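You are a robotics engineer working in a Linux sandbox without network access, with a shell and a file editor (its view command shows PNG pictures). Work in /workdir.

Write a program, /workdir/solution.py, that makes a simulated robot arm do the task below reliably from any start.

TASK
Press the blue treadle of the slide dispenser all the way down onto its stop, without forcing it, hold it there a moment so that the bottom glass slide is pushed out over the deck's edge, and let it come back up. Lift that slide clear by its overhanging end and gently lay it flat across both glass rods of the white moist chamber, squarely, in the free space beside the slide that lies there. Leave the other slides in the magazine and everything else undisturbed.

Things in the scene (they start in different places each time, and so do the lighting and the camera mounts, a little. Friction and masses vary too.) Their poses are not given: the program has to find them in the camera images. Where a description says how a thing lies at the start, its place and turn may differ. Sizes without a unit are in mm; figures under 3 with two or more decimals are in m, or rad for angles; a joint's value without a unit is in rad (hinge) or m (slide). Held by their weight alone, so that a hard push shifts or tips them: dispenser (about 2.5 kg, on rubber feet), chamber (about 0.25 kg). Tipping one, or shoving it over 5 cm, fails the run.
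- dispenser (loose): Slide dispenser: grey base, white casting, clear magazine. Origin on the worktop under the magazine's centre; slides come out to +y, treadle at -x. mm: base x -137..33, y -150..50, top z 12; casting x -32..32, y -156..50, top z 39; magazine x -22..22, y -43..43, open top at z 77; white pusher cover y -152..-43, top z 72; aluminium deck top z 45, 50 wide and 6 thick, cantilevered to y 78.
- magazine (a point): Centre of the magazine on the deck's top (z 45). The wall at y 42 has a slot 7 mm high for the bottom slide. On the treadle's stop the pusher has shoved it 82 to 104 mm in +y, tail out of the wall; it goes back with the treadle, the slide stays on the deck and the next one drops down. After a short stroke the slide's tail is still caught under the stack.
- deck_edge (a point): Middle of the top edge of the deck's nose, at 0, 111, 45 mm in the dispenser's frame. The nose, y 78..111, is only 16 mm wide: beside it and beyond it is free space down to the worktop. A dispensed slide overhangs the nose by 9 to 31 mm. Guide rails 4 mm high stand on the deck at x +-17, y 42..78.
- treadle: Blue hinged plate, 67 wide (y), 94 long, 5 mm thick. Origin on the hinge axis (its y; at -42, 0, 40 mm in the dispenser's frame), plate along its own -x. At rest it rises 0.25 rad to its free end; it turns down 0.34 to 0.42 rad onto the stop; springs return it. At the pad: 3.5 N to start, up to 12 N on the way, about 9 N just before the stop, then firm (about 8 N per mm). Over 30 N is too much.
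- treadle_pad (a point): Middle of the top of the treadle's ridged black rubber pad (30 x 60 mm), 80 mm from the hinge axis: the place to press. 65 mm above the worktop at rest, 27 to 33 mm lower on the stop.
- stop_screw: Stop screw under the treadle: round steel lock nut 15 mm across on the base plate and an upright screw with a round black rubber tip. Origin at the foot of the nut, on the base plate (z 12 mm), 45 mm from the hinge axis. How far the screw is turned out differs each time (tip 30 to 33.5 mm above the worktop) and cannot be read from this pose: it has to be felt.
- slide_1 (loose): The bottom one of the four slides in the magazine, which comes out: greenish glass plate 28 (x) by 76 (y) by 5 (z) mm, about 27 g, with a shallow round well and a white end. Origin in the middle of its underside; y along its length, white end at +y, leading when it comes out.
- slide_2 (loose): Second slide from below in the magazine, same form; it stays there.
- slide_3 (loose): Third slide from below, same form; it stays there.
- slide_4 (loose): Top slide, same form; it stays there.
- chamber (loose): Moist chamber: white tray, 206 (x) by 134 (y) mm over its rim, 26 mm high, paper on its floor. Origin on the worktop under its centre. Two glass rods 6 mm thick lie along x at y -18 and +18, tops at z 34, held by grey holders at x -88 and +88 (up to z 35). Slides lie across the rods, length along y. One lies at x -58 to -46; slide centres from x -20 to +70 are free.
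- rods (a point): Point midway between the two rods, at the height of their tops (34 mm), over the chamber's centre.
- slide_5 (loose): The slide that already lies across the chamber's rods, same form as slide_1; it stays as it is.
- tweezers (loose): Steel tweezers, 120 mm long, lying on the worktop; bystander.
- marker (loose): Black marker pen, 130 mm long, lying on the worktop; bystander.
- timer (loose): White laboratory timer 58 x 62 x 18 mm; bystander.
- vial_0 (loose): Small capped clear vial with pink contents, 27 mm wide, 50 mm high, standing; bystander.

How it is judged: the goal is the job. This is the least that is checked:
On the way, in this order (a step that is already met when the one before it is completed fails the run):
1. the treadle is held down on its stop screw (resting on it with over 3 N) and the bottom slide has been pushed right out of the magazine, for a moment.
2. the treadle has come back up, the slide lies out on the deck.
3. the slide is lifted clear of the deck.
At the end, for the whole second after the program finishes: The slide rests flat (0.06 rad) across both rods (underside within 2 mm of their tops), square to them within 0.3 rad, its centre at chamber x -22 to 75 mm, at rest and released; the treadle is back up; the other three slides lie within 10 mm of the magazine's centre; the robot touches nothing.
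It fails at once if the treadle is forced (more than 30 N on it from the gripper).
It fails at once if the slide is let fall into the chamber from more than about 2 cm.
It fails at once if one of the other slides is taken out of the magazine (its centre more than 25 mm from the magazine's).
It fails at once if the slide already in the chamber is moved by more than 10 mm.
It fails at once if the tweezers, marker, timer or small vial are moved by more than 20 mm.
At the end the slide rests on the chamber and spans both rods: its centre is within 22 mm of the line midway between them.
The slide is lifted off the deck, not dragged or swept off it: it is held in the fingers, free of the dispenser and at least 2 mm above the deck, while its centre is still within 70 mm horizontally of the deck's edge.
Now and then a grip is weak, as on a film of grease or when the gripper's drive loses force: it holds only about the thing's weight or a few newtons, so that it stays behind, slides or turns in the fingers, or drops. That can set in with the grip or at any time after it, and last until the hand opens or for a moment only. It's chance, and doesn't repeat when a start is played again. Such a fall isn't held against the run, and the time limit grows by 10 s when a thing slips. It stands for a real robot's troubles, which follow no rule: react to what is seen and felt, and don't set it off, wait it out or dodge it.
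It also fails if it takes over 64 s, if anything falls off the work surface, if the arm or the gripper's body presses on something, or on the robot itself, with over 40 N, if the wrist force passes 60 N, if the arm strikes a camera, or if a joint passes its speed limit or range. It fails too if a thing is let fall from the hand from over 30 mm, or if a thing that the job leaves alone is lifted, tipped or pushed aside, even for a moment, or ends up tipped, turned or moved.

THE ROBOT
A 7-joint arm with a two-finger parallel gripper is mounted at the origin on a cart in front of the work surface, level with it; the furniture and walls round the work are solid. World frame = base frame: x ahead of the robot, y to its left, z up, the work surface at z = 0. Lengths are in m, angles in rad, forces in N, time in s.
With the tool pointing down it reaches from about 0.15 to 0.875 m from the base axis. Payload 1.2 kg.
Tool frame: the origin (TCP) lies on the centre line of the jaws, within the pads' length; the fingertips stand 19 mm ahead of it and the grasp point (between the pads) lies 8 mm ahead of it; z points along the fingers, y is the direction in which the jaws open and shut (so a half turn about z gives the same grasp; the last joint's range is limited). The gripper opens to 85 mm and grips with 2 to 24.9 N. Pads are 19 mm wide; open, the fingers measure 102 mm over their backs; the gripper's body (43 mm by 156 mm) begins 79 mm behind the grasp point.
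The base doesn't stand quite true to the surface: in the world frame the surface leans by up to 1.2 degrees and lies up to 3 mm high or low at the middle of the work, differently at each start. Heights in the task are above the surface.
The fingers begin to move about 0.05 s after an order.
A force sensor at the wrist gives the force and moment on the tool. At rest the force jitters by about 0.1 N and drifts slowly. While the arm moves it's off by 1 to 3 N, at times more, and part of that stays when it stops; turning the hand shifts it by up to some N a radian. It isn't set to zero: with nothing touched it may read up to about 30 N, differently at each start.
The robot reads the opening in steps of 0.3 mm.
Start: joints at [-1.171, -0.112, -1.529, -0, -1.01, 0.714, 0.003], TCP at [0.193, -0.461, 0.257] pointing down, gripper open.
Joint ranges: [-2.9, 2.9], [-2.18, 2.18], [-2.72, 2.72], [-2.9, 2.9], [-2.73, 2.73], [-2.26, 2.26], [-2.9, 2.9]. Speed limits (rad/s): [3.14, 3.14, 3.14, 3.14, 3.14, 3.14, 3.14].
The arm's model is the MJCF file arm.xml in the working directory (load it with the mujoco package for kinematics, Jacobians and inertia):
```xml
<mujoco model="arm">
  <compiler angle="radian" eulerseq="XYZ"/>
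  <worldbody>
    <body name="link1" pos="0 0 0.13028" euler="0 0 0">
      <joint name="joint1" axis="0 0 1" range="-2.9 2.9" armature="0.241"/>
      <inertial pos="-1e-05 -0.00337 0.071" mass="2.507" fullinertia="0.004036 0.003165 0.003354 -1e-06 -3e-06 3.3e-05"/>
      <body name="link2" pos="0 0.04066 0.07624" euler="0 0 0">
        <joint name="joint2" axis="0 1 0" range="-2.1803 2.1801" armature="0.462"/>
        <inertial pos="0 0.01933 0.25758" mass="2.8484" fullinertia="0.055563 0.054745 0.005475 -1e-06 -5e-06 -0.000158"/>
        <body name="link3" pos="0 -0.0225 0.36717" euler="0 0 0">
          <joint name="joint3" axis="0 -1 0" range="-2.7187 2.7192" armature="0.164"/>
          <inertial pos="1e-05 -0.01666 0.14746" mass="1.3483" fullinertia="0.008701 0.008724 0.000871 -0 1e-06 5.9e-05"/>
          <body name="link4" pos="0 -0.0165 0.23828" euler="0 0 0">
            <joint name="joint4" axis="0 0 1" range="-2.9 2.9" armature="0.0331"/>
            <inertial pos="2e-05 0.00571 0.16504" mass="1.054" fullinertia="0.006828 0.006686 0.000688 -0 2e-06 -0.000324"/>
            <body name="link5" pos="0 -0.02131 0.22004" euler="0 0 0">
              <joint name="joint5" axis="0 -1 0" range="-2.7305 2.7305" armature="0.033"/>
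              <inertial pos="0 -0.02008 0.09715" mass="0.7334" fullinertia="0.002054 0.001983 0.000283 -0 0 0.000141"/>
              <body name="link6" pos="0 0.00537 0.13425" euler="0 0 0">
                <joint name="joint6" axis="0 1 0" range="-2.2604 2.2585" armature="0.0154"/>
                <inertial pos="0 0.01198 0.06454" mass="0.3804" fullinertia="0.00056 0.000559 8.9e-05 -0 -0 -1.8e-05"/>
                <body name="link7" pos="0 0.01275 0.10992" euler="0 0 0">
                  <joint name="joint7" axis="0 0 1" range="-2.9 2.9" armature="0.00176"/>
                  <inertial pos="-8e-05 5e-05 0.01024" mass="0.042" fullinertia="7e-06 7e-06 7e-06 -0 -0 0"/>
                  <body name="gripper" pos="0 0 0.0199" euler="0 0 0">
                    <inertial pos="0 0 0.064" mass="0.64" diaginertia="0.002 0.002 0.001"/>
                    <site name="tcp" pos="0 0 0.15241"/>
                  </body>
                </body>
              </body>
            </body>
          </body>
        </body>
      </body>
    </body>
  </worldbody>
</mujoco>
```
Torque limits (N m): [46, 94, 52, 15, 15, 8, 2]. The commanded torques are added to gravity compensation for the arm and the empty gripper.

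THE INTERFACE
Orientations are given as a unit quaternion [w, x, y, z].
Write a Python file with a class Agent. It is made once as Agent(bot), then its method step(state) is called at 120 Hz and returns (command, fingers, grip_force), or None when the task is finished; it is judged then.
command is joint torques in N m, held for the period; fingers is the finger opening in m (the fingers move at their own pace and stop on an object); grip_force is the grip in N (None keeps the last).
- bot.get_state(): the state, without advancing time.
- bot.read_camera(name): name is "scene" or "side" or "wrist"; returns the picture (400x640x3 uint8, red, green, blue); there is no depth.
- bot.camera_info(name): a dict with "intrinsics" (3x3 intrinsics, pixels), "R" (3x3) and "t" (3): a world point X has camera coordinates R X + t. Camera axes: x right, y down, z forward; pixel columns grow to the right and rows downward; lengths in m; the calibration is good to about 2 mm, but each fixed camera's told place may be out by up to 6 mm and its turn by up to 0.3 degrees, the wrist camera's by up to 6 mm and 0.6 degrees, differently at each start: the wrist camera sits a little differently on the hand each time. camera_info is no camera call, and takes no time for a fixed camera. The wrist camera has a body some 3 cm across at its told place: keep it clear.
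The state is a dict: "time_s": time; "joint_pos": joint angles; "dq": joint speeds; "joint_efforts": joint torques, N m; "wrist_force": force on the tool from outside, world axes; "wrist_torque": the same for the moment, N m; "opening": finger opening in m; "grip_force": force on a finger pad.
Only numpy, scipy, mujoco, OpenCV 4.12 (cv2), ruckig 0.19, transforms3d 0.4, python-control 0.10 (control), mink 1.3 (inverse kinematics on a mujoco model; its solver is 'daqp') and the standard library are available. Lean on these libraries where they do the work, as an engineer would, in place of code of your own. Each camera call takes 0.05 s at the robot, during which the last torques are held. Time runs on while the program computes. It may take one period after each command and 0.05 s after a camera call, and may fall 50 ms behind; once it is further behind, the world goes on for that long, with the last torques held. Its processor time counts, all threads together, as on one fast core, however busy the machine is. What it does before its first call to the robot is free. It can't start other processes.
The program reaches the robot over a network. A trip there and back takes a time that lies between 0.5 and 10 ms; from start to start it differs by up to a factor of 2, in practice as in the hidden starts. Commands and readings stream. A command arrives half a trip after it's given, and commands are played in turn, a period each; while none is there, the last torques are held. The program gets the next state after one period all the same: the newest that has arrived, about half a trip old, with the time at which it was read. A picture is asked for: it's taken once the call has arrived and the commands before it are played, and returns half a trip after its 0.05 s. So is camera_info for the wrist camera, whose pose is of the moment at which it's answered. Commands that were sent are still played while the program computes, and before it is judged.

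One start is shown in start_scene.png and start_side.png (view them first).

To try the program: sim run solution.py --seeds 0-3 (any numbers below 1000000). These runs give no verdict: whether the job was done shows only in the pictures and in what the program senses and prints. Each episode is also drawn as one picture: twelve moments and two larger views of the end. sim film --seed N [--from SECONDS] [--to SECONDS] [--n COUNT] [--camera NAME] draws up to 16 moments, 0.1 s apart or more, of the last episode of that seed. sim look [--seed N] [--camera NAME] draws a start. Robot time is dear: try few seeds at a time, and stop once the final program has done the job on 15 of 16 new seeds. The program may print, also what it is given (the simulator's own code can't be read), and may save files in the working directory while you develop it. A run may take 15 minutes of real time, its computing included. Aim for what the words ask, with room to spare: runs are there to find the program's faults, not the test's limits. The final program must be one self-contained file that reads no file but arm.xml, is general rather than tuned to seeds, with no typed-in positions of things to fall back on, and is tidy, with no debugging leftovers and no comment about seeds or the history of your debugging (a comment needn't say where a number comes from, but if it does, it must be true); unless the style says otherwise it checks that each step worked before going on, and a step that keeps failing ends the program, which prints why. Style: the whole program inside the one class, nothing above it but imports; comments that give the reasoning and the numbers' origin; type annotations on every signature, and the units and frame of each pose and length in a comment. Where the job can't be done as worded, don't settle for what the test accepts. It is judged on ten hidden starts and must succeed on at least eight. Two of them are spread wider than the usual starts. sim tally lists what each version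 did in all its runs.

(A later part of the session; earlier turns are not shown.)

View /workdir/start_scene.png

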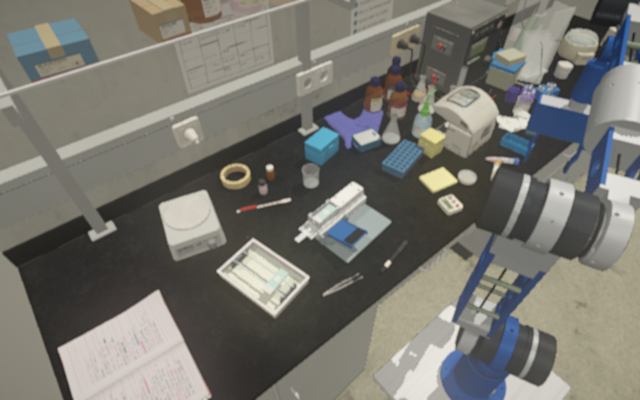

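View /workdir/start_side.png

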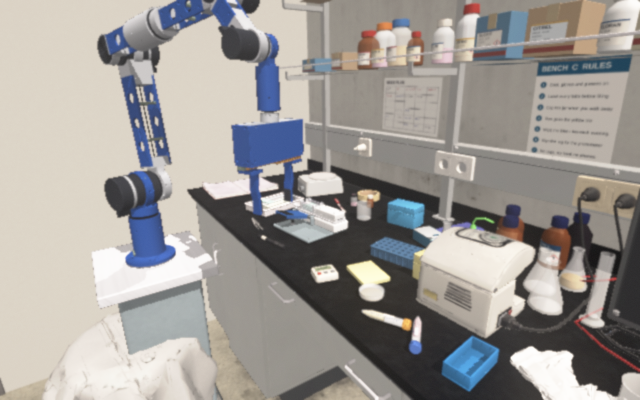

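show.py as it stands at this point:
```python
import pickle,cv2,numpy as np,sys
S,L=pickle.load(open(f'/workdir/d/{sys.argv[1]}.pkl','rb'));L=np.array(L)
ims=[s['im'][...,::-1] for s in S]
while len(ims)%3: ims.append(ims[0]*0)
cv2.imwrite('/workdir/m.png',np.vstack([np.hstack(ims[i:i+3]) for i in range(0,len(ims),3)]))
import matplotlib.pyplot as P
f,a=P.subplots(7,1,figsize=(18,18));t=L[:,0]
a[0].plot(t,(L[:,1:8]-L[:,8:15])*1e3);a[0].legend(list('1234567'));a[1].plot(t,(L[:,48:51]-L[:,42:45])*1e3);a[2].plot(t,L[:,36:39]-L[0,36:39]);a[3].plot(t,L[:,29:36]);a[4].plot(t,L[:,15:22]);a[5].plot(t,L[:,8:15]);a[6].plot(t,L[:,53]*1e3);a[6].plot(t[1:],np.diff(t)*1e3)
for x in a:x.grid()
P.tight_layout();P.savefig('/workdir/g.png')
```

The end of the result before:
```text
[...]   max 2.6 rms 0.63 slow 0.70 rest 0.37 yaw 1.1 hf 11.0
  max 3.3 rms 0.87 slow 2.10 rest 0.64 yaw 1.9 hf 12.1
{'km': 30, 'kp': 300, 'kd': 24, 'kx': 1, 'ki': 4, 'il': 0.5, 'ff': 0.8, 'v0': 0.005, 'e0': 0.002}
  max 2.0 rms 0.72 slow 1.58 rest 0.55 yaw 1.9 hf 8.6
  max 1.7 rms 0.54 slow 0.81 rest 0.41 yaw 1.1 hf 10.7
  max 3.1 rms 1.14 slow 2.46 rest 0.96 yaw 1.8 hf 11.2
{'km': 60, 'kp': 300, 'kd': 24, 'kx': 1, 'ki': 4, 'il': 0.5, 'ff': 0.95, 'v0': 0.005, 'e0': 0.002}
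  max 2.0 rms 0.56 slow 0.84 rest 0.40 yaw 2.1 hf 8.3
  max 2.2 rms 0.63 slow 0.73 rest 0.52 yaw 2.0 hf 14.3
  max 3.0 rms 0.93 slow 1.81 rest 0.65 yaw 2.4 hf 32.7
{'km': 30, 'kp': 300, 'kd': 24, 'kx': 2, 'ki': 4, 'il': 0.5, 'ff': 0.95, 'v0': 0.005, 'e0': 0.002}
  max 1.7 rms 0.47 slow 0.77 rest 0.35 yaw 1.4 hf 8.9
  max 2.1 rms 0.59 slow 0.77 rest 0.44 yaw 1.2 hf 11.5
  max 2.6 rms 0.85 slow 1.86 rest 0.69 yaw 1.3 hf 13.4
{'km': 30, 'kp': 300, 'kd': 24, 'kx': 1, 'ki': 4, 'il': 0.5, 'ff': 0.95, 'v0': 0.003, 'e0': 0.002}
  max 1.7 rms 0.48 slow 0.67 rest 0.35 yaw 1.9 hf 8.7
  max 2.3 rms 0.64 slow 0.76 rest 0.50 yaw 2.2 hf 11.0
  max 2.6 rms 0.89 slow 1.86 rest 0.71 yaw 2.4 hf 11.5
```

```bash
cd /workdir; python - <<'E'
import pickle,cv2,numpy as np
S,L=pickle.load(open('d/p1.pkl','rb'))
c=lambda i,x,y:cv2.resize(S[i]['im'][y:y+300,x:x+380,::-1],None,fx=2.6,fy=2.6,interpolation=cv2.INTER_CUBIC)
cv2.imwrite('m.png',np.vstack([np.hstack([c(3,180,70),c(7,190,50)]),np.hstack([c(5,160,50),c(11,140,100)])]))
E
```

View /workdir/m.png

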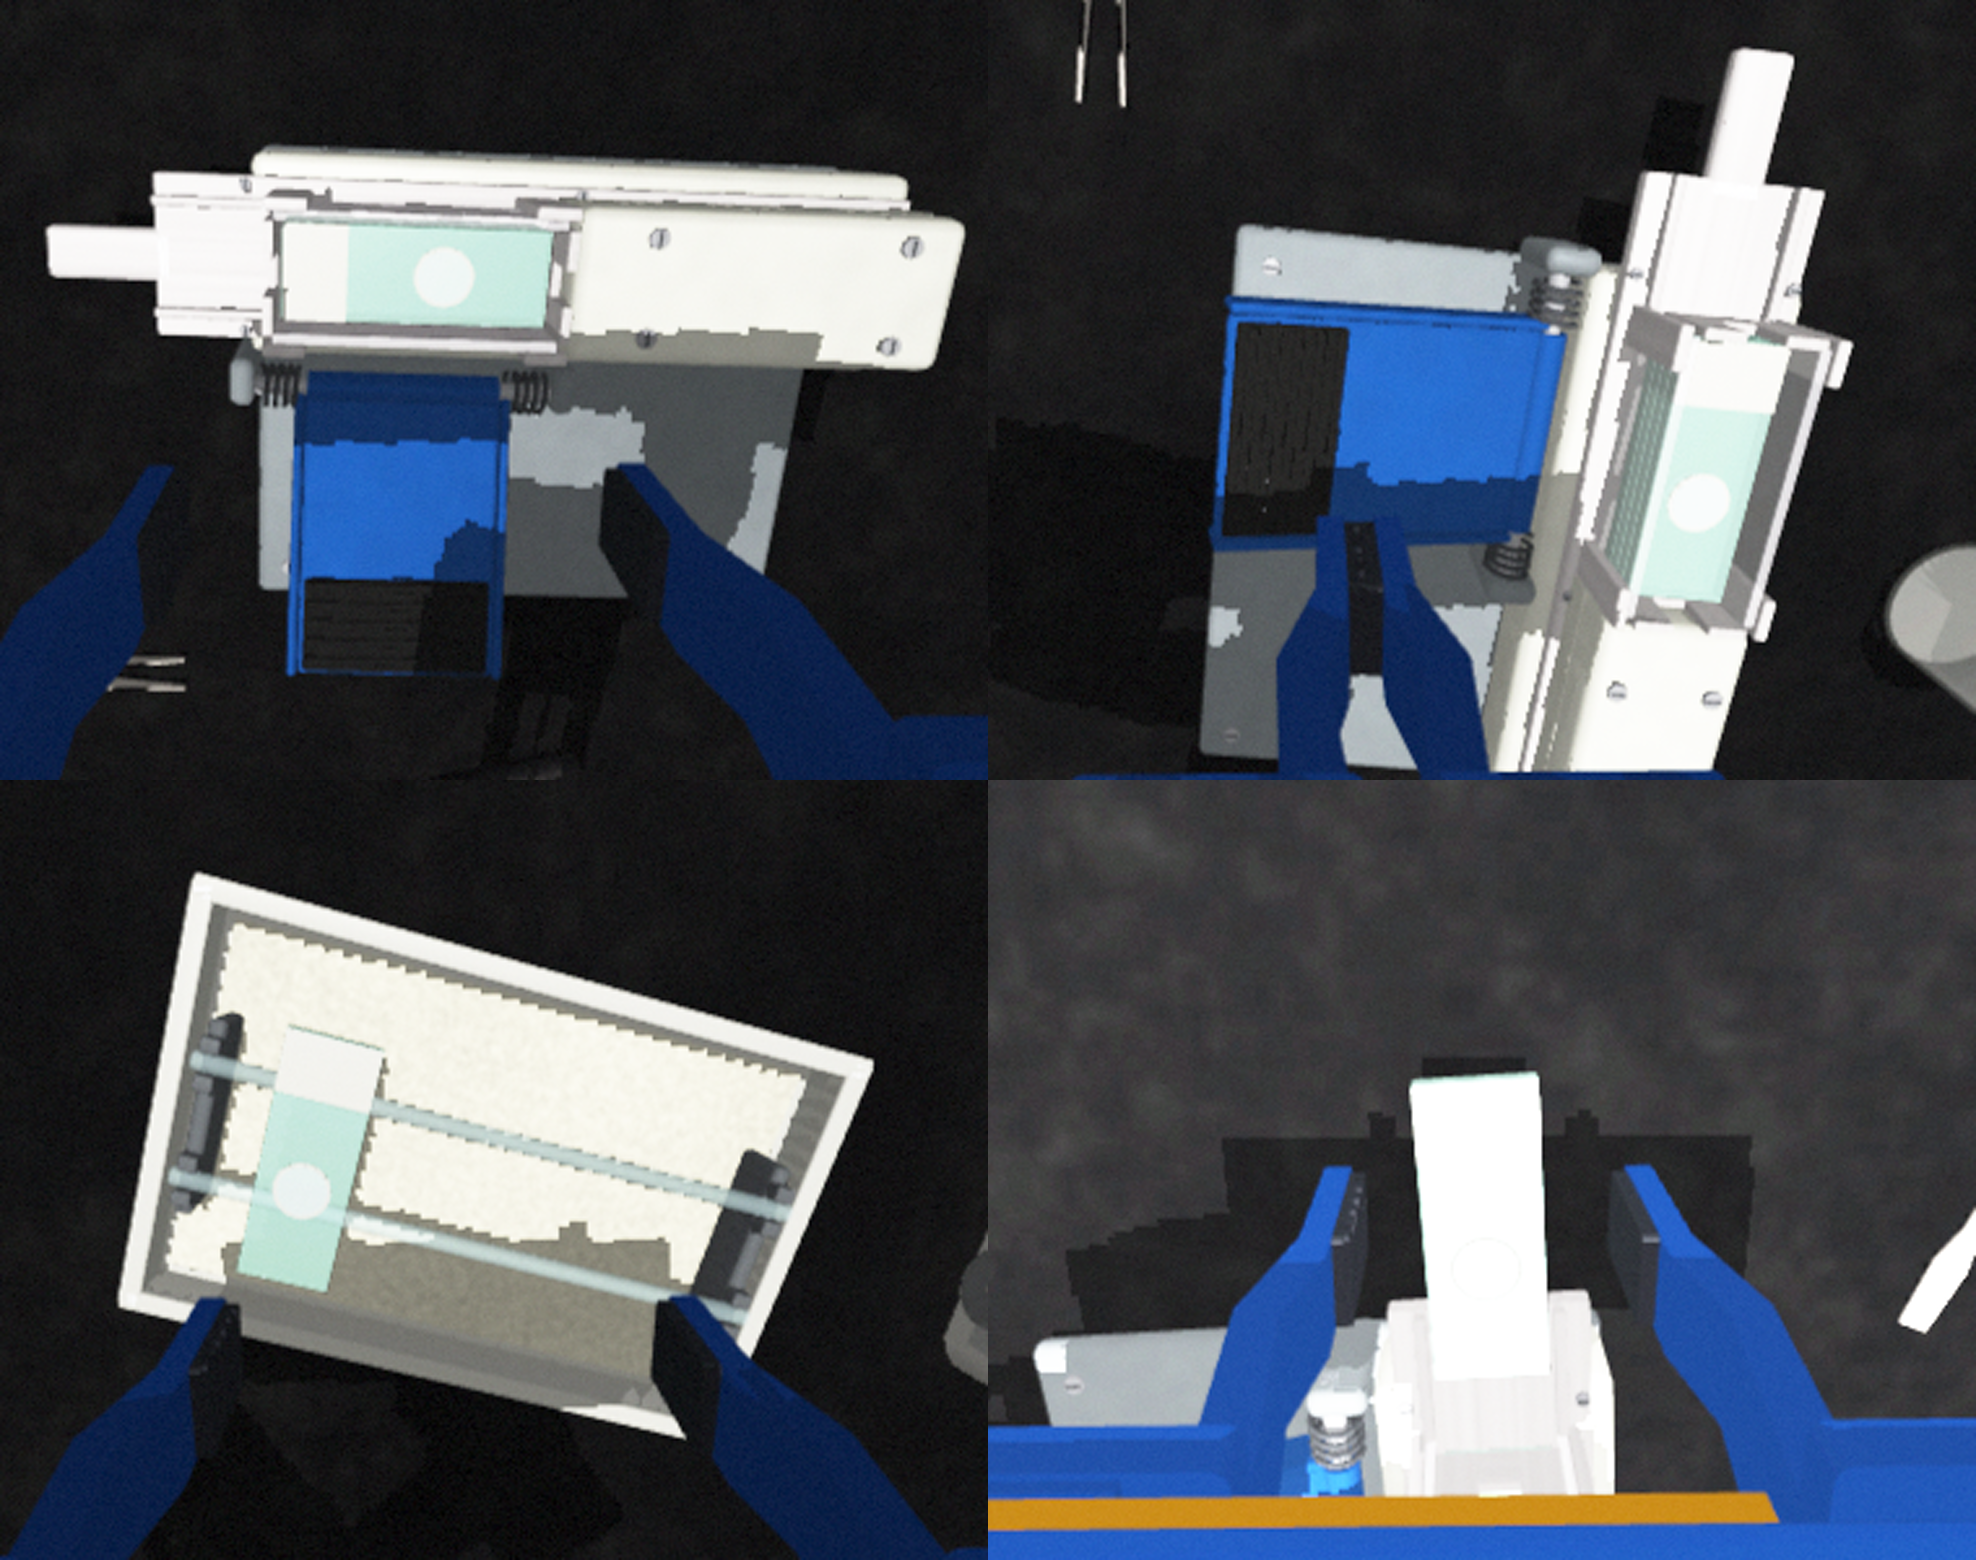

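```bash
cd /workdir; cat > solution.py <<'E'
from collections import deque
from collections.abc import Callable, Generator
from typing import Any, NamedTuple

import cv2
import mink
import mujoco
import numpy as np
from ruckig import InputParameter, Ruckig, Synchronization, Trajectory
from scipy.optimize import least_squares
from scipy.spatial.transform import Rotation


class Agent:
    """Dispenses a glass slide and lays it across the rods of the moist chamber."""

    Steps = Generator[None, None, Any]

    class Failure(Exception):
        """A step that cannot be completed; the message says why."""

    class View(NamedTuple):
        image: np.ndarray  # RGB
        intrinsics: np.ndarray  # pixels
        told: np.ndarray  # told pose of the world in the camera frame, m
        wrist: bool

    DT = 1 / 120
    DRY_FRICTION = np.array([0.8, 3.3, 2.7, 0.26, 0.33, 0.18, 0.035])
    VISCOUS_FRICTION = np.array([1.2, 1.4, 1.2, 1.0, 0.8, 0.7, 0.18])
    WRIST_STIFFNESS = np.array([0, 0, 0, 15, 15, 12, 4.5])
    FRICTION_BAND = np.array([2, 2, 2, 4, 4, 4, 4]) * 1e-3
    TIP = 0.019

    WORKTOP, WHITE, GREY = (28, 28, 28), (235, 235, 230), (120, 128, 132)
    BLUE, MINT = (25, 80, 180), (180, 228, 210)
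    DISPENSER_FACES = (
        (-155, -25, -170, 70, 0, WORKTOP), (-50, 50, 50, 130, 45, WORKTOP),
        (-137, 33, -150, 50, 12, GREY), (-32, 32, -156, 50, 39, WHITE),
        (-25, 25, 43, 78, 45, WHITE), (-8, 8, 78, 111, 45, WHITE),
        (-25, 25, -152, 43, 72, WHITE), (-133, -45, -33, 33, 52, BLUE),
        (-133, -104, -30, 30, 65, WORKTOP))
    CHAMBER_FACES = (
        (-123, 123, -87, 87, 26, WORKTOP), (-103, 103, -67, 67, 26, WHITE),
        (-93, -83, -28, 28, 33, GREY), (83, 93, -28, 28, 33, GREY))
    DISPENSER_EDGES = (
        (8, 82, 8, 108, 45), (6, 111, -6, 111, 45), (-8, 108, -8, 82, 45),
        (25, 62, 25, 76, 45), (14, 78, 11, 78, 45), (-11, 78, -14, 78, 45), (-25, 76, -25, 62, 45),
        (-65, 50, -130, 50, 12), (-137, -50, -137, -143, 12), (-130, -150, -70, -150, 12))
    CHAMBER_EDGES = (
        (103, -61, 103, 61, 26), (97, 67, -97, 67, 26),
        (-103, 61, -103, -61, 26), (-97, -67, 97, -67, 26))

    def __init__(self, bot: Any) -> None:
        self.bot = bot
        self.model = mujoco.MjModel.from_xml_path("arm.xml")
        self.model.opt.gravity[:] = 0
        self.data = mujoco.MjData(self.model)
        self.ik = mink.Configuration(self.model)
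        self.tool_task = mink.FrameTask("tcp", "site", position_cost=1.0, orientation_cost=0.3)
        self.posture_task = mink.PostureTask(self.model, cost=1e-3)
        cv2.setNumThreads(1)

        self.state = bot.get_state()
        self.home = np.array(self.state["joint_pos"])
        self.ik.update(self.home)
        self.target = self.coordinates(self.tool_pose())
        self.previous = (self.state["time_s"], self.home.copy(), np.zeros(7), np.zeros(7))
        self.integral = np.zeros(7)
        self.push = 0.0
        self.parked = False
        self.fingers, self.grip = 0.085, 20.0
        self.forces: deque[float] = deque(maxlen=36)

        self.mount = np.zeros(6)
        self.surface = np.zeros(3)
        self.places: dict[str, np.ndarray] = {}
        self.sightings: list[tuple[str, Agent.View]] = []
        self.job = self.run()

    # ------------------------------------------------------------------ geometry

    @staticmethod
    def pose(x: float = 0, y: float = 0, z: float = 0, yaw: float = 0, pitch: float = 0,
             roll: float = 0) -> np.ndarray:
        result = np.eye(4)
        result[:3, :3] = Rotation.from_euler("ZYX", [yaw, pitch, roll]).as_matrix()
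        result[:3, 3] = x, y, z
        return result

    @staticmethod
    def apply(pose: np.ndarray, points: np.ndarray) -> np.ndarray:
        return points @ pose[:3, :3].T + pose[:3, 3]

    def hand(self, x: float, y: float, tips: float, yaw: float = -np.pi / 2, pitch: float = 0) -> np.ndarray:
        return self.pose(x, y, tips, yaw, pitch, np.pi) @ self.pose(z=-self.TIP)

    def coordinates(self, tool: np.ndarray) -> np.ndarray:
        yaw, pitch, roll = Rotation.from_matrix(tool[:3, :3] * [1, -1, -1]).as_euler("ZYX")
        azimuth = np.arctan2(tool[1, 3], tool[0, 3])
        return np.r_[tool[:3, 3], azimuth + (yaw - azimuth) % (2 * np.pi), pitch, roll]

    def wrist_turn(self, tool: np.ndarray) -> float:
        return abs(self.coordinates(tool)[3] - np.arctan2(tool[1, 3], tool[0, 3]) - np.pi)

    def tool_pose(self) -> np.ndarray:
        self.data.qpos[:] = self.state["joint_pos"]
        mujoco.mj_kinematics(self.model, self.data)
        result = np.eye(4)
        result[:3, :3], result[:3, 3] = self.data.site_xmat[0].reshape(3, 3), self.data.site_xpos[0]
        return result

    def target_pose(self) -> np.ndarray:
        return self.pose(*self.target[:5], self.target[5] + np.pi)

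    def worktop(self) -> np.ndarray:
        return self.pose(z=self.surface[0], pitch=self.surface[1], roll=self.surface[2])

    def frame(self, name: str) -> np.ndarray:
        x, y, yaw = self.places[name]
        return self.worktop() @ self.pose(x, y, yaw=yaw)

    # ------------------------------------------------------------------ control

    def step(self, state: dict[str, Any]) -> tuple[np.ndarray, float, float] | None:
        self.state = state
        self.forces.append(state["wrist_force"][2])
        try:
            next(self.job)
        except StopIteration:
            return None
        return self.torques(), self.fingers, self.grip

    def torques(self) -> np.ndarray:
        now, q = self.state["time_s"], self.state["joint_pos"]
        then, last_ref, last_speed, last_error = self.previous
        if self.parked:
            self.previous = (now, last_ref, np.zeros(7), last_ref - q)
            return np.zeros(7)
        dt = max(now - then, self.DT)

        self.tool_task.set_target(mink.SE3.from_matrix(self.target_pose()))
        posture = self.ik.q
        posture[[3, 5]] += 2.0 * dt * (self.home - posture)[[3, 5]] * min(1, 20 * np.abs(last_speed).max())
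        self.posture_task.set_target(posture)
        for _ in range(1 if dt < 1.5 * self.DT else 2):
            change = mink.solve_ik(self.ik, [self.tool_task, self.posture_task], 1.0, "daqp", limits=[])
            self.ik.integrate_inplace(change, 1.0)
        ref = self.ik.q
        speed = (ref - last_ref) / dt
        acceleration = np.clip((speed - last_speed) / dt, -8, 8)
        error = ref - 2 * self.DT * speed - q
        self.previous = (now, ref, speed, error)

        self.data.qpos[:], self.data.qvel[:] = q, speed
        mujoco.mj_forward(self.model, self.data)
        inertia, jacobian = np.zeros((7, 7)), np.zeros((3, 7))
        mujoco.mj_fullM(self.model, self.data, inertia)
        mujoco.mj_jacSite(self.model, self.data, jacobian, None, 0)
        motors = self.model.dof_armature

        spring = 400 * inertia @ error + self.WRIST_STIFFNESS * error
        damper = (35 * motors * (speed - 1.5 * self.DT * acceleration - self.state["dq"])
                  + 28 * (inertia - np.diag(motors)) @ (error - last_error) / dt)
        self.integral = np.clip(self.integral + 5 * spring * self.DT,
                                -self.DRY_FRICTION / 2, self.DRY_FRICTION / 2)
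        friction = (0.9 * self.DRY_FRICTION * np.tanh(speed / 0.005 + error / self.FRICTION_BAND)
                    + self.VISCOUS_FRICTION * speed)
        return (inertia @ acceleration + self.data.qfrc_bias + spring + damper + self.integral
                + friction - self.push * jacobian[2])

    def force(self, samples: int = 6) -> float:
        return float(np.mean(list(self.forces)[-samples:]))

    def wait(self, duration: float) -> Steps:
        end = self.state["time_s"] + duration
        while self.state["time_s"] < end:
            yield

    def move(self, tool: np.ndarray, speed: float = 0.4, acceleration: float = 1.0,
             stop: Callable[[], bool] | None = None) -> Steps:
        plan = InputParameter(6)
        plan.current_position, plan.target_position = self.target, self.coordinates(tool)
        plan.max_velocity = [speed] * 3 + [1.3, 0.7, 0.7]
        plan.max_acceleration = [acceleration] * 3 + [3.5, 2.0, 2.0]
        plan.max_jerk = [8 * acceleration] * 3 + [25.0, 15.0, 15.0]
        plan.synchronization = Synchronization.Phase
        path = Trajectory(6)
        Ruckig(6).calculate(plan, path)
        if self.parked:
            self.parked = False
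            yield
        start, t = self.state["time_s"], 0.0
        while t < path.duration:
            if stop is not None and stop():
                return True
            t = min(self.state["time_s"] - start, path.duration)
            self.target = np.array(path.at_time(t)[0])
            yield
        return False

    # ------------------------------------------------------------------ vision

    def picture(self, name: str) -> View:
        image = self.bot.read_camera(name)
        info = self.bot.camera_info(name)
        self.state = self.bot.get_state()
        told = np.eye(4)
        told[:3, :3], told[:3, 3] = info["R"], info["t"]
        return self.View(image, np.array(info["intrinsics"]), told, name == "wrist")

    def still(self, name: str = "wrist") -> Steps:
        yield from self.wait(0.1)
        self.parked = True
        yield from self.wait(0.08)
        return self.picture(name)

    def extrinsics(self, view: View) -> np.ndarray:
        return self.pose(*self.mount) @ view.told if view.wrist else view.told

    def project(self, view: View, points: np.ndarray) -> np.ndarray:
        seen = self.apply(self.extrinsics(view), points) @ view.intrinsics.T
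        return seen[..., :2] / np.maximum(seen[..., 2:], 1e-3)

    def backproject(self, view: View, pixels: np.ndarray, height: float) -> np.ndarray:
        camera = np.linalg.inv(self.extrinsics(view) @ self.worktop())
        rays = np.c_[pixels, np.ones(len(pixels))] @ (camera[:3, :3] @ np.linalg.inv(view.intrinsics)).T
        return camera[:3, 3] + rays * (height - camera[2, 3]) / rays[:, 2:]

    @staticmethod
    def sample(image: np.ndarray, pixels: np.ndarray) -> np.ndarray:
        return cv2.remap(image, pixels.astype(np.float32), None, cv2.INTER_LINEAR).astype(np.float32)

    @staticmethod
    def template(faces: tuple, pitch: float) -> tuple[np.ndarray, np.ndarray]:
        grid = np.mgrid[-17:18, -17:18].reshape(2, -1).T * pitch
        values = np.full((len(grid), 4), np.nan)
        for x0, x1, y0, y1, z, colour in faces:
            values[((grid >= (x0, y0)) & (grid <= (x1, y1))).all(axis=1)] = (z, *colour)
        used = ~np.isnan(values[:, 0])
        return np.c_[grid, values[:, 0]][used] / 1000, values[used, 1:]

    def match(self, view: View, faces: tuple, place: np.ndarray, shifts: np.ndarray,
              turns: np.ndarray, pitch: float) -> tuple[float, np.ndarray]:
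        points, colours = self.template(faces, pitch)
        wanted = (colours - colours.mean()).ravel().astype(np.float32)
        wanted /= np.linalg.norm(wanted)
        centres = place[:2] + np.stack(np.meshgrid(shifts, shifts), axis=-1).reshape(-1, 2)
        camera = view.intrinsics @ (self.extrinsics(view) @ self.worktop())[:3]
        offsets = (centres @ camera[:, :2].T + camera[:, 3]).astype(np.float32)[:, None]
        best = (-1.0, place)
        for yaw in place[2] + turns:
            seen = offsets + (self.apply(self.pose(yaw=yaw), points) @ camera[:, :3].T).astype(np.float32)
            found = self.sample(view.image, seen[..., :2] / seen[..., 2:]).reshape(len(centres), -1)
            scores = found @ wanted / (found.std(axis=1) * np.sqrt(len(wanted)) + 1)
            if scores.max() > best[0]:
                best = (float(scores.max()), np.r_[centres[scores.argmax()], yaw])
        return best

    def find_roughly(self, view: View) -> None:
        cell = 0.008
        grid = np.mgrid[0.15:0.875:cell, -0.7:0.7:cell].transpose(1, 2, 0)
        top = self.sample(view.image, self.project(view, np.dstack([grid, np.full(grid.shape[:2], 0.04)])))
        blue = cv2.blur(top[..., 2] - np.maximum(top[..., 0], top[..., 1]), (7, 7))
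        white = cv2.blur(top.min(axis=2), (15, 15)) - 0.7 * cv2.blur(top.min(axis=2), (31, 31))
        centred = tuple((x0 + 75, x1 + 75, *rest) for x0, x1, *rest in self.DISPENSER_FACES)
        for name, cue, faces, circle, offset in (("dispenser", blue, centred, 2 * np.pi, 0.075),
                                                 ("chamber", white, self.CHAMBER_FACES, np.pi, 0.0)):
            peaks = np.argwhere(cue == cv2.dilate(cue, np.ones((11, 11))))
            peaks = peaks[np.argsort(-cue[tuple(peaks.T)])[:8]]
            rough = [self.match(view, faces, np.r_[grid[tuple(peak)], 0], np.arange(-2, 3) * 0.012,
                                np.arange(0, circle, 0.15) - circle / 2, 14) for peak in peaks]
            fine = [self.match(view, faces, place, np.arange(-3, 4) * 0.004, np.arange(-3, 4) * 0.04, 10)
                    for _, place in sorted(rough, key=lambda found: -found[0])[:3]]
            self.dbg = [round(f[0], 2) for f in fine]
            score, place = max(fine, key=lambda found: found[0])
            print(name, self.dbg, place)
            if score < 0.5:
                raise self.Failure(f"the {name} is not to be seen (best match {score:.2f})")
            self.places[name] = place + offset * np.array([np.cos(place[2]), np.sin(place[2]), 0])

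    def trace(self, view: View, frame: np.ndarray, edges: tuple, reach: int,
              thickness: float = 0.006) -> tuple[np.ndarray, np.ndarray, np.ndarray]:
        points, outward = [], []
        for x0, y0, x1, y1, z in edges:
            length = np.hypot(x1 - x0, y1 - y0)
            count = int(np.clip(length / 2, 2, 20))
            points.append(np.linspace((x0, y0, z), (x1, y1, z), count) / 1000)
            outward.append(np.tile(((y1 - y0) / length, (x0 - x1) / length, 0), (count, 1)))
        points, outward = np.vstack(points), np.vstack(outward)
        pixels = self.project(view, self.apply(frame, points))
        along = self.project(view, self.apply(frame, points + 1e-3 * np.cross(outward, (0, 0, 1)))) - pixels
        normals = along[:, ::-1] * (1, -1) / np.linalg.norm(along, axis=1, keepdims=True)
        side = ((self.project(view, self.apply(frame, points - (0, 0, thickness))) - pixels) * normals).sum(1)

        offsets = np.arange(-reach - 2, reach + 2.1, 0.5)
        colours = self.sample(view.image, pixels[:, None] + offsets[:, None] * normals[:, None])
        level = colours[..., 1]
        drop = (level[:, :-4] - level[:, 4:]) / (level[:, 4:] + 40)
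        peak = drop[:, 2:-2].argmax(axis=1) + 4
        rows, window = np.arange(len(peak))[:, None], peak[:, None] + np.arange(-4, 5)
        profile = level[rows, window]
        falls = np.maximum(-np.diff(profile, axis=1), 0) ** 2
        shift = (falls * (offsets[window[:, 1:]] - 0.25)).sum(axis=1) / (falls.sum(axis=1) + 1e-6)
        blue = (colours[..., 2] - colours[..., 0])[rows, window].max(axis=1) > 40
        good = ((profile[:, 0] > 1.6 * profile[:, -1] + 10) & ~blue & (side < 0.7)
                & (pixels > 8).all(axis=1) & (pixels < (632, 345)).all(axis=1))
        return points[good], (pixels + shift[:, None] * normals)[good], normals[good]

    def adjust(self) -> None:
        edges = {"dispenser": self.DISPENSER_EDGES, "chamber": self.CHAMBER_EDGES}
        prior = np.array([0.004] * 3 + [0.007] * 3 + [0.01, 0.015, 0.015, 0.3])

        def residuals(x: np.ndarray, traces: list) -> np.ndarray:
            self.mount, self.surface = x[:6], x[6:9]
            self.places = {"dispenser": x[10:13], "chamber": x[13:16]}
            frames = {name: self.frame(name) for name in edges}
            misses = [((pixels - self.project(view, self.apply(frames[name], points))) * normals).sum(1) - x[9]
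                      for (name, view), (points, pixels, normals) in zip(self.sightings, traces)]
            misses = np.concatenate(misses)
            robust = np.sign(misses) * np.sqrt(np.log1p((misses / scale) ** 2))
            return np.r_[robust, x[:10] / prior, x[10:] - start[10:]]

        x = start = np.r_[self.mount, self.surface, 0, self.places["dispenser"], self.places["chamber"]]
        for reach, scale in ((8, 2.0), (3, 0.5)):
            traces = [self.trace(view, self.frame(name), edges[name], reach) for name, view in self.sightings]
            x = least_squares(residuals, x, args=(traces,), x_scale="jac", max_nfev=8, ftol=1e-3).x
            r = residuals(x, traces)
        print('adj', x[:3] * 1e3, x[3:6] * 1e3, x[6:9] * 1e3, x[9], x[10:], [len(t[0]) for t in traces], np.median(abs(r)))

    def view_pose(self, frame: np.ndarray, x: float, y: float, height: float, yaw: float,
                  pitch: float) -> np.ndarray:
        turn = self.pose(yaw=yaw, pitch=pitch, roll=np.pi)
        return frame @ self.pose(x, y, height) @ turn @ self.pose(*-self.camera_in_tool[:3, 3])

    def sight(self, name: str, x: float, y: float, height: float, yaw: float, pitch: float) -> Steps:
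        tool = self.view_pose(self.frame(name), x, y, height, yaw, pitch)
        yield from self.move(tool)
        view = yield from self.still()
        if all(name != seen for seen, _ in self.sightings):
            faces = self.DISPENSER_FACES if name == "dispenser" else self.CHAMBER_FACES
            score, self.places[name] = self.match(view, faces, self.places[name], np.arange(-6, 7) * 0.003,
                                                  np.arange(-4, 5) * 0.025, 10)
            print(name, score, self.places[name])
        self.sightings.append((name, view))
        self.adjust()

    # ------------------------------------------------------------------ the job

    def survey(self) -> Steps:
        self.parked = True
        yield
        self.find_roughly(self.picture("scene"))
        self.camera_in_tool = np.linalg.inv(self.picture("wrist").told @ self.tool_pose())
        yield from self.sight("dispenser", -0.01, 0.0, 0.32, np.pi - 0.8, 0.0)
        yield from self.sight("chamber", -0.03, 0.0, 0.30, np.pi, -0.25)
        yield from self.sight("chamber", 0.02, 0.0, 0.26, -np.pi / 2, 0.3)
        yield from self.sight("dispenser", 0.0, 0.04, 0.27, -np.pi / 2, 0.0)

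    def press(self) -> Steps:
        dispenser = self.frame("dispenser")
        self.fingers = 0.0
        yield from self.move(dispenser @ self.hand(-0.119, 0, 0.095))
        yield from self.move(dispenser @ self.hand(-0.119, 0, 0.072), 0.1)
        yield from self.wait(0.35)
        zero, level, held = self.force(30), 0.072, 0.0
        deadline = self.state["time_s"] + 5
        while held < 0.6 and self.state["time_s"] < deadline:
            force = self.force() - zero
            tips = (np.linalg.inv(dispenser) @ self.tool_pose())[2, 3] - self.TIP
            level -= np.clip(0.005 * (17 - force), -0.01, 0.022) * self.DT
            self.push = np.clip(self.push + 6000 * (tips - level) * self.DT, 0, 16)
            self.target = self.coordinates(dispenser @ self.hand(-0.119, 0, level))
            held = held + self.DT if force > 14.5 and tips < 0.042 else 0.0
            yield
        print('press', force, tips, level, self.push)

        def ease() -> bool:
            self.push = max(0.0, self.push - 20 * self.DT)
            return False
        yield from self.move(dispenser @ self.hand(-0.119, 0, 0.072), 0.04, 0.3, ease)
        self.fingers = 0.05
        yield from self.move(dispenser @ self.hand(-0.119, 0, 0.10))

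    def find_on_deck(self) -> Steps:
        dispenser = self.frame("dispenser")
        yield from self.move(self.view_pose(dispenser, 0, 0.115, 0.245, -np.pi / 2, 0))
        view = yield from self.still()
        line = np.linspace((0, 0.1, 0.05), (0, 0.17, 0.05), 141)
        level = self.sample(view.image, self.project(view, self.apply(dispenser, line))[None])[0, :, 1]
        end = line[np.argmax(level[:-4] - level[4:]) + 2, 1]
        x = np.array([0, end - 0.038, 0, 0])
        edges = ((14, 0, 14, 36, 5), (11, 38, -11, 38, 5), (-14, 36, -14, 0, 5))

        def frame(x: np.ndarray) -> np.ndarray:
            return dispenser @ self.pose(x[0], x[1], 0.045, x[2])
        for reach in (7, 3):
            points, pixels, normals = self.trace(view, frame(x), edges, reach)
            fit = least_squares(lambda x: ((pixels - self.project(view, self.apply(frame(x), points))) * normals).sum(1) - x[3],
                                x, loss="soft_l1", x_scale="jac")
            x = fit.x
        print('slide', end, x, len(points), np.abs(fit.fun).mean())
        return frame(x)

    def run(self) -> Steps:
        yield from self.survey()
        yield from self.press()
        slide = yield from self.find_on_deck()
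        grasp = self.hand(0, 0.031, -0.002)
        yield from self.move(slide @ self.pose(z=0.02) @ grasp)
        yield from self.move(slide @ grasp, 0.06, 0.4)
        yield from self.wait(0.25)
        self.picture("wrist")
        yield
        self.fingers = 0.0
        yield from self.wait(0.6)
        print('grip', self.state["opening"], self.state["grip_force"])
        self.picture("wrist")
        yield
        yield from self.move(slide @ self.pose(y=0.006, z=0.017) @ grasp, 0.06, 0.4)
        self.picture("wrist")
        yield
        yield from self.move(slide @ self.pose(y=0.03, z=0.017) @ grasp, 0.1, 0.5)
        chamber = self.frame("chamber")
        last = [0.0]

        def watch() -> bool:
            if self.state["time_s"] > last[0] + 0.3:
                self.picture("wrist")
                last[0] = self.state["time_s"]
            return False
        yield from self.move(chamber @ self.pose(0.025, 0.003, 0.062) @ grasp, 0.15, 0.4, watch)
        yield from self.move(chamber @ self.pose(0.025, 0.003, 0.040) @ grasp, 0.06, 0.4)
        yield from self.wait(0.35)
        self.picture("wrist")
        yield
        zero = self.force(30)
        hit = yield from self.move(chamber @ self.pose(0.025, 0.003, 0.031) @ grasp, 0.008, 0.1, lambda: self.force() - zero > 1.5)
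        print('down', hit, (np.linalg.inv(chamber) @ self.tool_pose() @ np.linalg.inv(grasp))[:3, 3] * 1e3)
        yield from self.wait(0.15)
        self.fingers = 0.042
        yield from self.wait(0.4)
        yield from self.move(chamber @ self.pose(0.025, 0.003, 0.062) @ grasp, 0.08, 0.4)
        self.fingers = 0.085
        yield from self.move(self.view_pose(chamber, 0.02, 0, 0.25, -np.pi / 2, 0))
        yield from self.still()
E
cat > dev.py <<'E'
import sys,pickle,time,os,numpy as np
sys.path.insert(0,'/workdir')
import solution
np.set_printoptions(precision=4,suppress=True,linewidth=200)
class Agent(solution.Agent):
    def __init__(s,bot):
        s.shots=[];s.log=[];s.saved=0
        super().__init__(bot)
        s.tag='%d'%(abs(s.state['wrist_force'][2])*1e4)
        print('tag',s.tag)
    def picture(s,*a,**k):
        v=super().picture(*a,**k)
        s.shots.append(dict(view=tuple(v),t=s.state['time_s'],tool=s.tool_pose(),opening=s.state['opening'],mount=s.mount.copy(),surface=s.surface.copy(),places={k:x.copy() for k,x in s.places.items()},held=getattr(s,'held',None)))
        with open(f'/workdir/d/{s.tag}.pk','ab') as f: pickle.dump((s.shots[-1:],s.log),f)
        s.log=[]
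        return v
    def step(s,st):
        r=super().step(st); st=s.state
        if r is None:
            with open(f'/workdir/d/{s.tag}.pk','ab') as f: pickle.dump(([],s.log),f)
            return None
        s.log.append(np.r_[st['time_s'],s.previous[3],st['joint_pos'],st['dq'],st['wrist_force'],s.target[:3],s.tool_pose()[:3,3],st['opening'],st['grip_force'],s.push])
        return r
E
cat > ld.py <<'E'
import pickle,numpy as np,cv2,sys,glob,os
np.set_printoptions(precision=4,suppress=True,linewidth=200)
def load(tag):
    S,L=[],[]
    with open(f'/workdir/d/{tag}.pk','rb') as f:
        while True:
            try:a,b=pickle.load(f)
            except EOFError:break
            S+=a;L+=b
    return S,np.array(L)
def tags(): return [os.path.basename(p)[:-3] for p in sorted(glob.glob('/workdir/d/*.pk'),key=os.path.getmtime)]
def mont(ims,n=4,sc=.75,fn='m.png'):
    ims=[cv2.resize(np.ascontiguousarray(i[...,::-1]),None,fx=sc,fy=sc,interpolation=cv2.INTER_AREA) for i in ims]
    while len(ims)%n: ims.append(ims[0]*0)
    cv2.imwrite('/workdir/'+fn,np.vstack([np.hstack(ims[i:i+n]) for i in range(0,len(ims),n)]))
def agent():
    import solution
    class B:
        def get_state(s): return dict(time_s=0,joint_pos=np.array([-1.171,-0.112,-1.529,0,-1.01,0.714,0.003]))
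        def camera_info(s,n): return dict(R=np.eye(3),t=np.zeros(3),intrinsics=np.eye(3))
    return solution.Agent(B())
if __name__=='__main__':
    S,L=load(sys.argv[1] if len(sys.argv)>1 else tags()[-1])
    mont([cv2.putText(s['view'][0].copy(),'%d %.1f'%(i,s['t']),(5,25),0,.9,(255,0,0),2) for i,s in enumerate(S)])
    import matplotlib.pyplot as P
    f,a=P.subplots(6,1,figsize=(18,14));t=L[:,0]
    a[0].plot(t,L[:,1:8]*1e3);a[0].legend(list('1234567'));a[1].plot(t,(L[:,28:31]-L[:,25:28])*1e3);a[1].set_ylim(-5,5);a[2].plot(t,L[:,22:25]-L[0,22:25]);a[2].plot(t,L[:,33]);a[3].plot(t,L[:,15:22]);a[4].plot(t,L[:,31]*1e3);a[4].plot(t,L[:,32]);a[4].plot(t,L[:,30]*1e3);a[4].set_ylim(0,120);a[5].plot(t[1:],np.diff(t)*1e3)
    for x in a:x.grid()
    P.tight_layout();P.savefig('/workdir/g.png')
E
cat > t1.py <<'E'
from ld import *
import time
a=agent();S,_=pickle.load(open('d/p1.pkl','rb'));i=S[0]['info'];T=np.eye(4);T[:3,:3]=i['R'];T[:3,3]=i['t'];o=[]
for k in [1,2,3,4,5,6,8,9,10,11,12,13]:
    im=cv2.imread(f'pics/look_{k}.png')[...,::-1].copy();v=a.View(im,i['intrinsics'],T,False);t=time.process_time();a.find_roughly(v);print(time.process_time()-t)
    for n,E in(('dispenser',a.DISPENSER_EDGES),('chamber',a.CHAMBER_EDGES)):
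        for e in E:
            p=a.project(v,a.apply(a.frame(n),np.array([[e[0],e[1],e[4]],[e[2],e[3],e[4]]])/1e3));cv2.line(im,*[tuple(x) for x in p.round().astype(int).tolist()],(255,0,0))
    o.append(im[130:380,150:450])
mont(o,4,1.5)
E
OMP_NUM_THREADS=1 python t1.py
```

View /workdir/m.png

```text
dispenser [0.86, 0.5, 0.44] [ 0.49   -0.06    0.0484]
chamber [0.85, 0.74, 0.57] [ 0.51    0.3    -0.3308]
0.46187565100000016
dispenser [0.83, 0.49, 0.47] [ 0.51   -0.108  -0.2516]
chamber [0.86, 0.74, 0.64] [ 0.482   0.244  -0.1808]
0.5194776839999999
dispenser [0.84, 0.53, 0.49] [ 0.454  -0.108  -0.1816]
chamber [0.85, 0.77, 0.65] [ 0.442   0.324  -0.2908]
0.5423528320000002
dispenser [0.84, 0.51, 0.53] [ 0.482  -0.004   0.0084]
chamber [0.83, 0.75, 0.64] [ 0.566   0.304  -0.3308]
0.46347082900000025
dispenser [0.77, 0.58, 0.53] [ 0.446  -0.048   0.0084]
chamber [0.92, 0.78, 0.53] [0.506  0.308  0.1892]
0.45117949600000085
dispenser [0.79, 0.6, 0.52] [ 0.442   0.056  -0.2216]
chamber [0.91, 0.77, 0.63] [ 0.446   0.26   -0.0708]
0.47667831900000035
dispenser [0.8, 0.52, 0.48] [ 0.414  -0.168   0.0784]
chamber [0.93, 0.8, 0.66] [0.382  0.152  0.1892]
0.4529571109999999
dispenser [0.77, 0.59, 0.57] [ 0.474   0.088  -0.2516]
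chamber [0.91, 0.76, 0.65] [ 0.434   0.3    -0.2608]
0.4702796779999998
dispenser [0.79, 0.61, 0.58] [0.51   0.088  0.0084]
chamber [0.94, 0.79, 0.64] [0.478  0.292  0.1192]
0.3615927440000002
dispenser [0.76, 0.58, 0.41] [ 0.506  -0.08    0.1184]
chamber [0.89, 0.76, 0.55] [ 0.558   0.168  -0.2208]
0.346832311
dispenser [0.84, 0.5, 0.52] [ 0.442   0.012  -0.2516]
chamber [0.85, 0.73, 0.63] [ 0.542   0.244  -0.1408]
0.35888323399999944
dispenser [0.83, 0.5, 0.49] [ 0.506  -0.092  -0.2216]
chamber [0.9, 0.77, 0.64] [ 0.414   0.244  -0.3308]
0.3498017330000005
```

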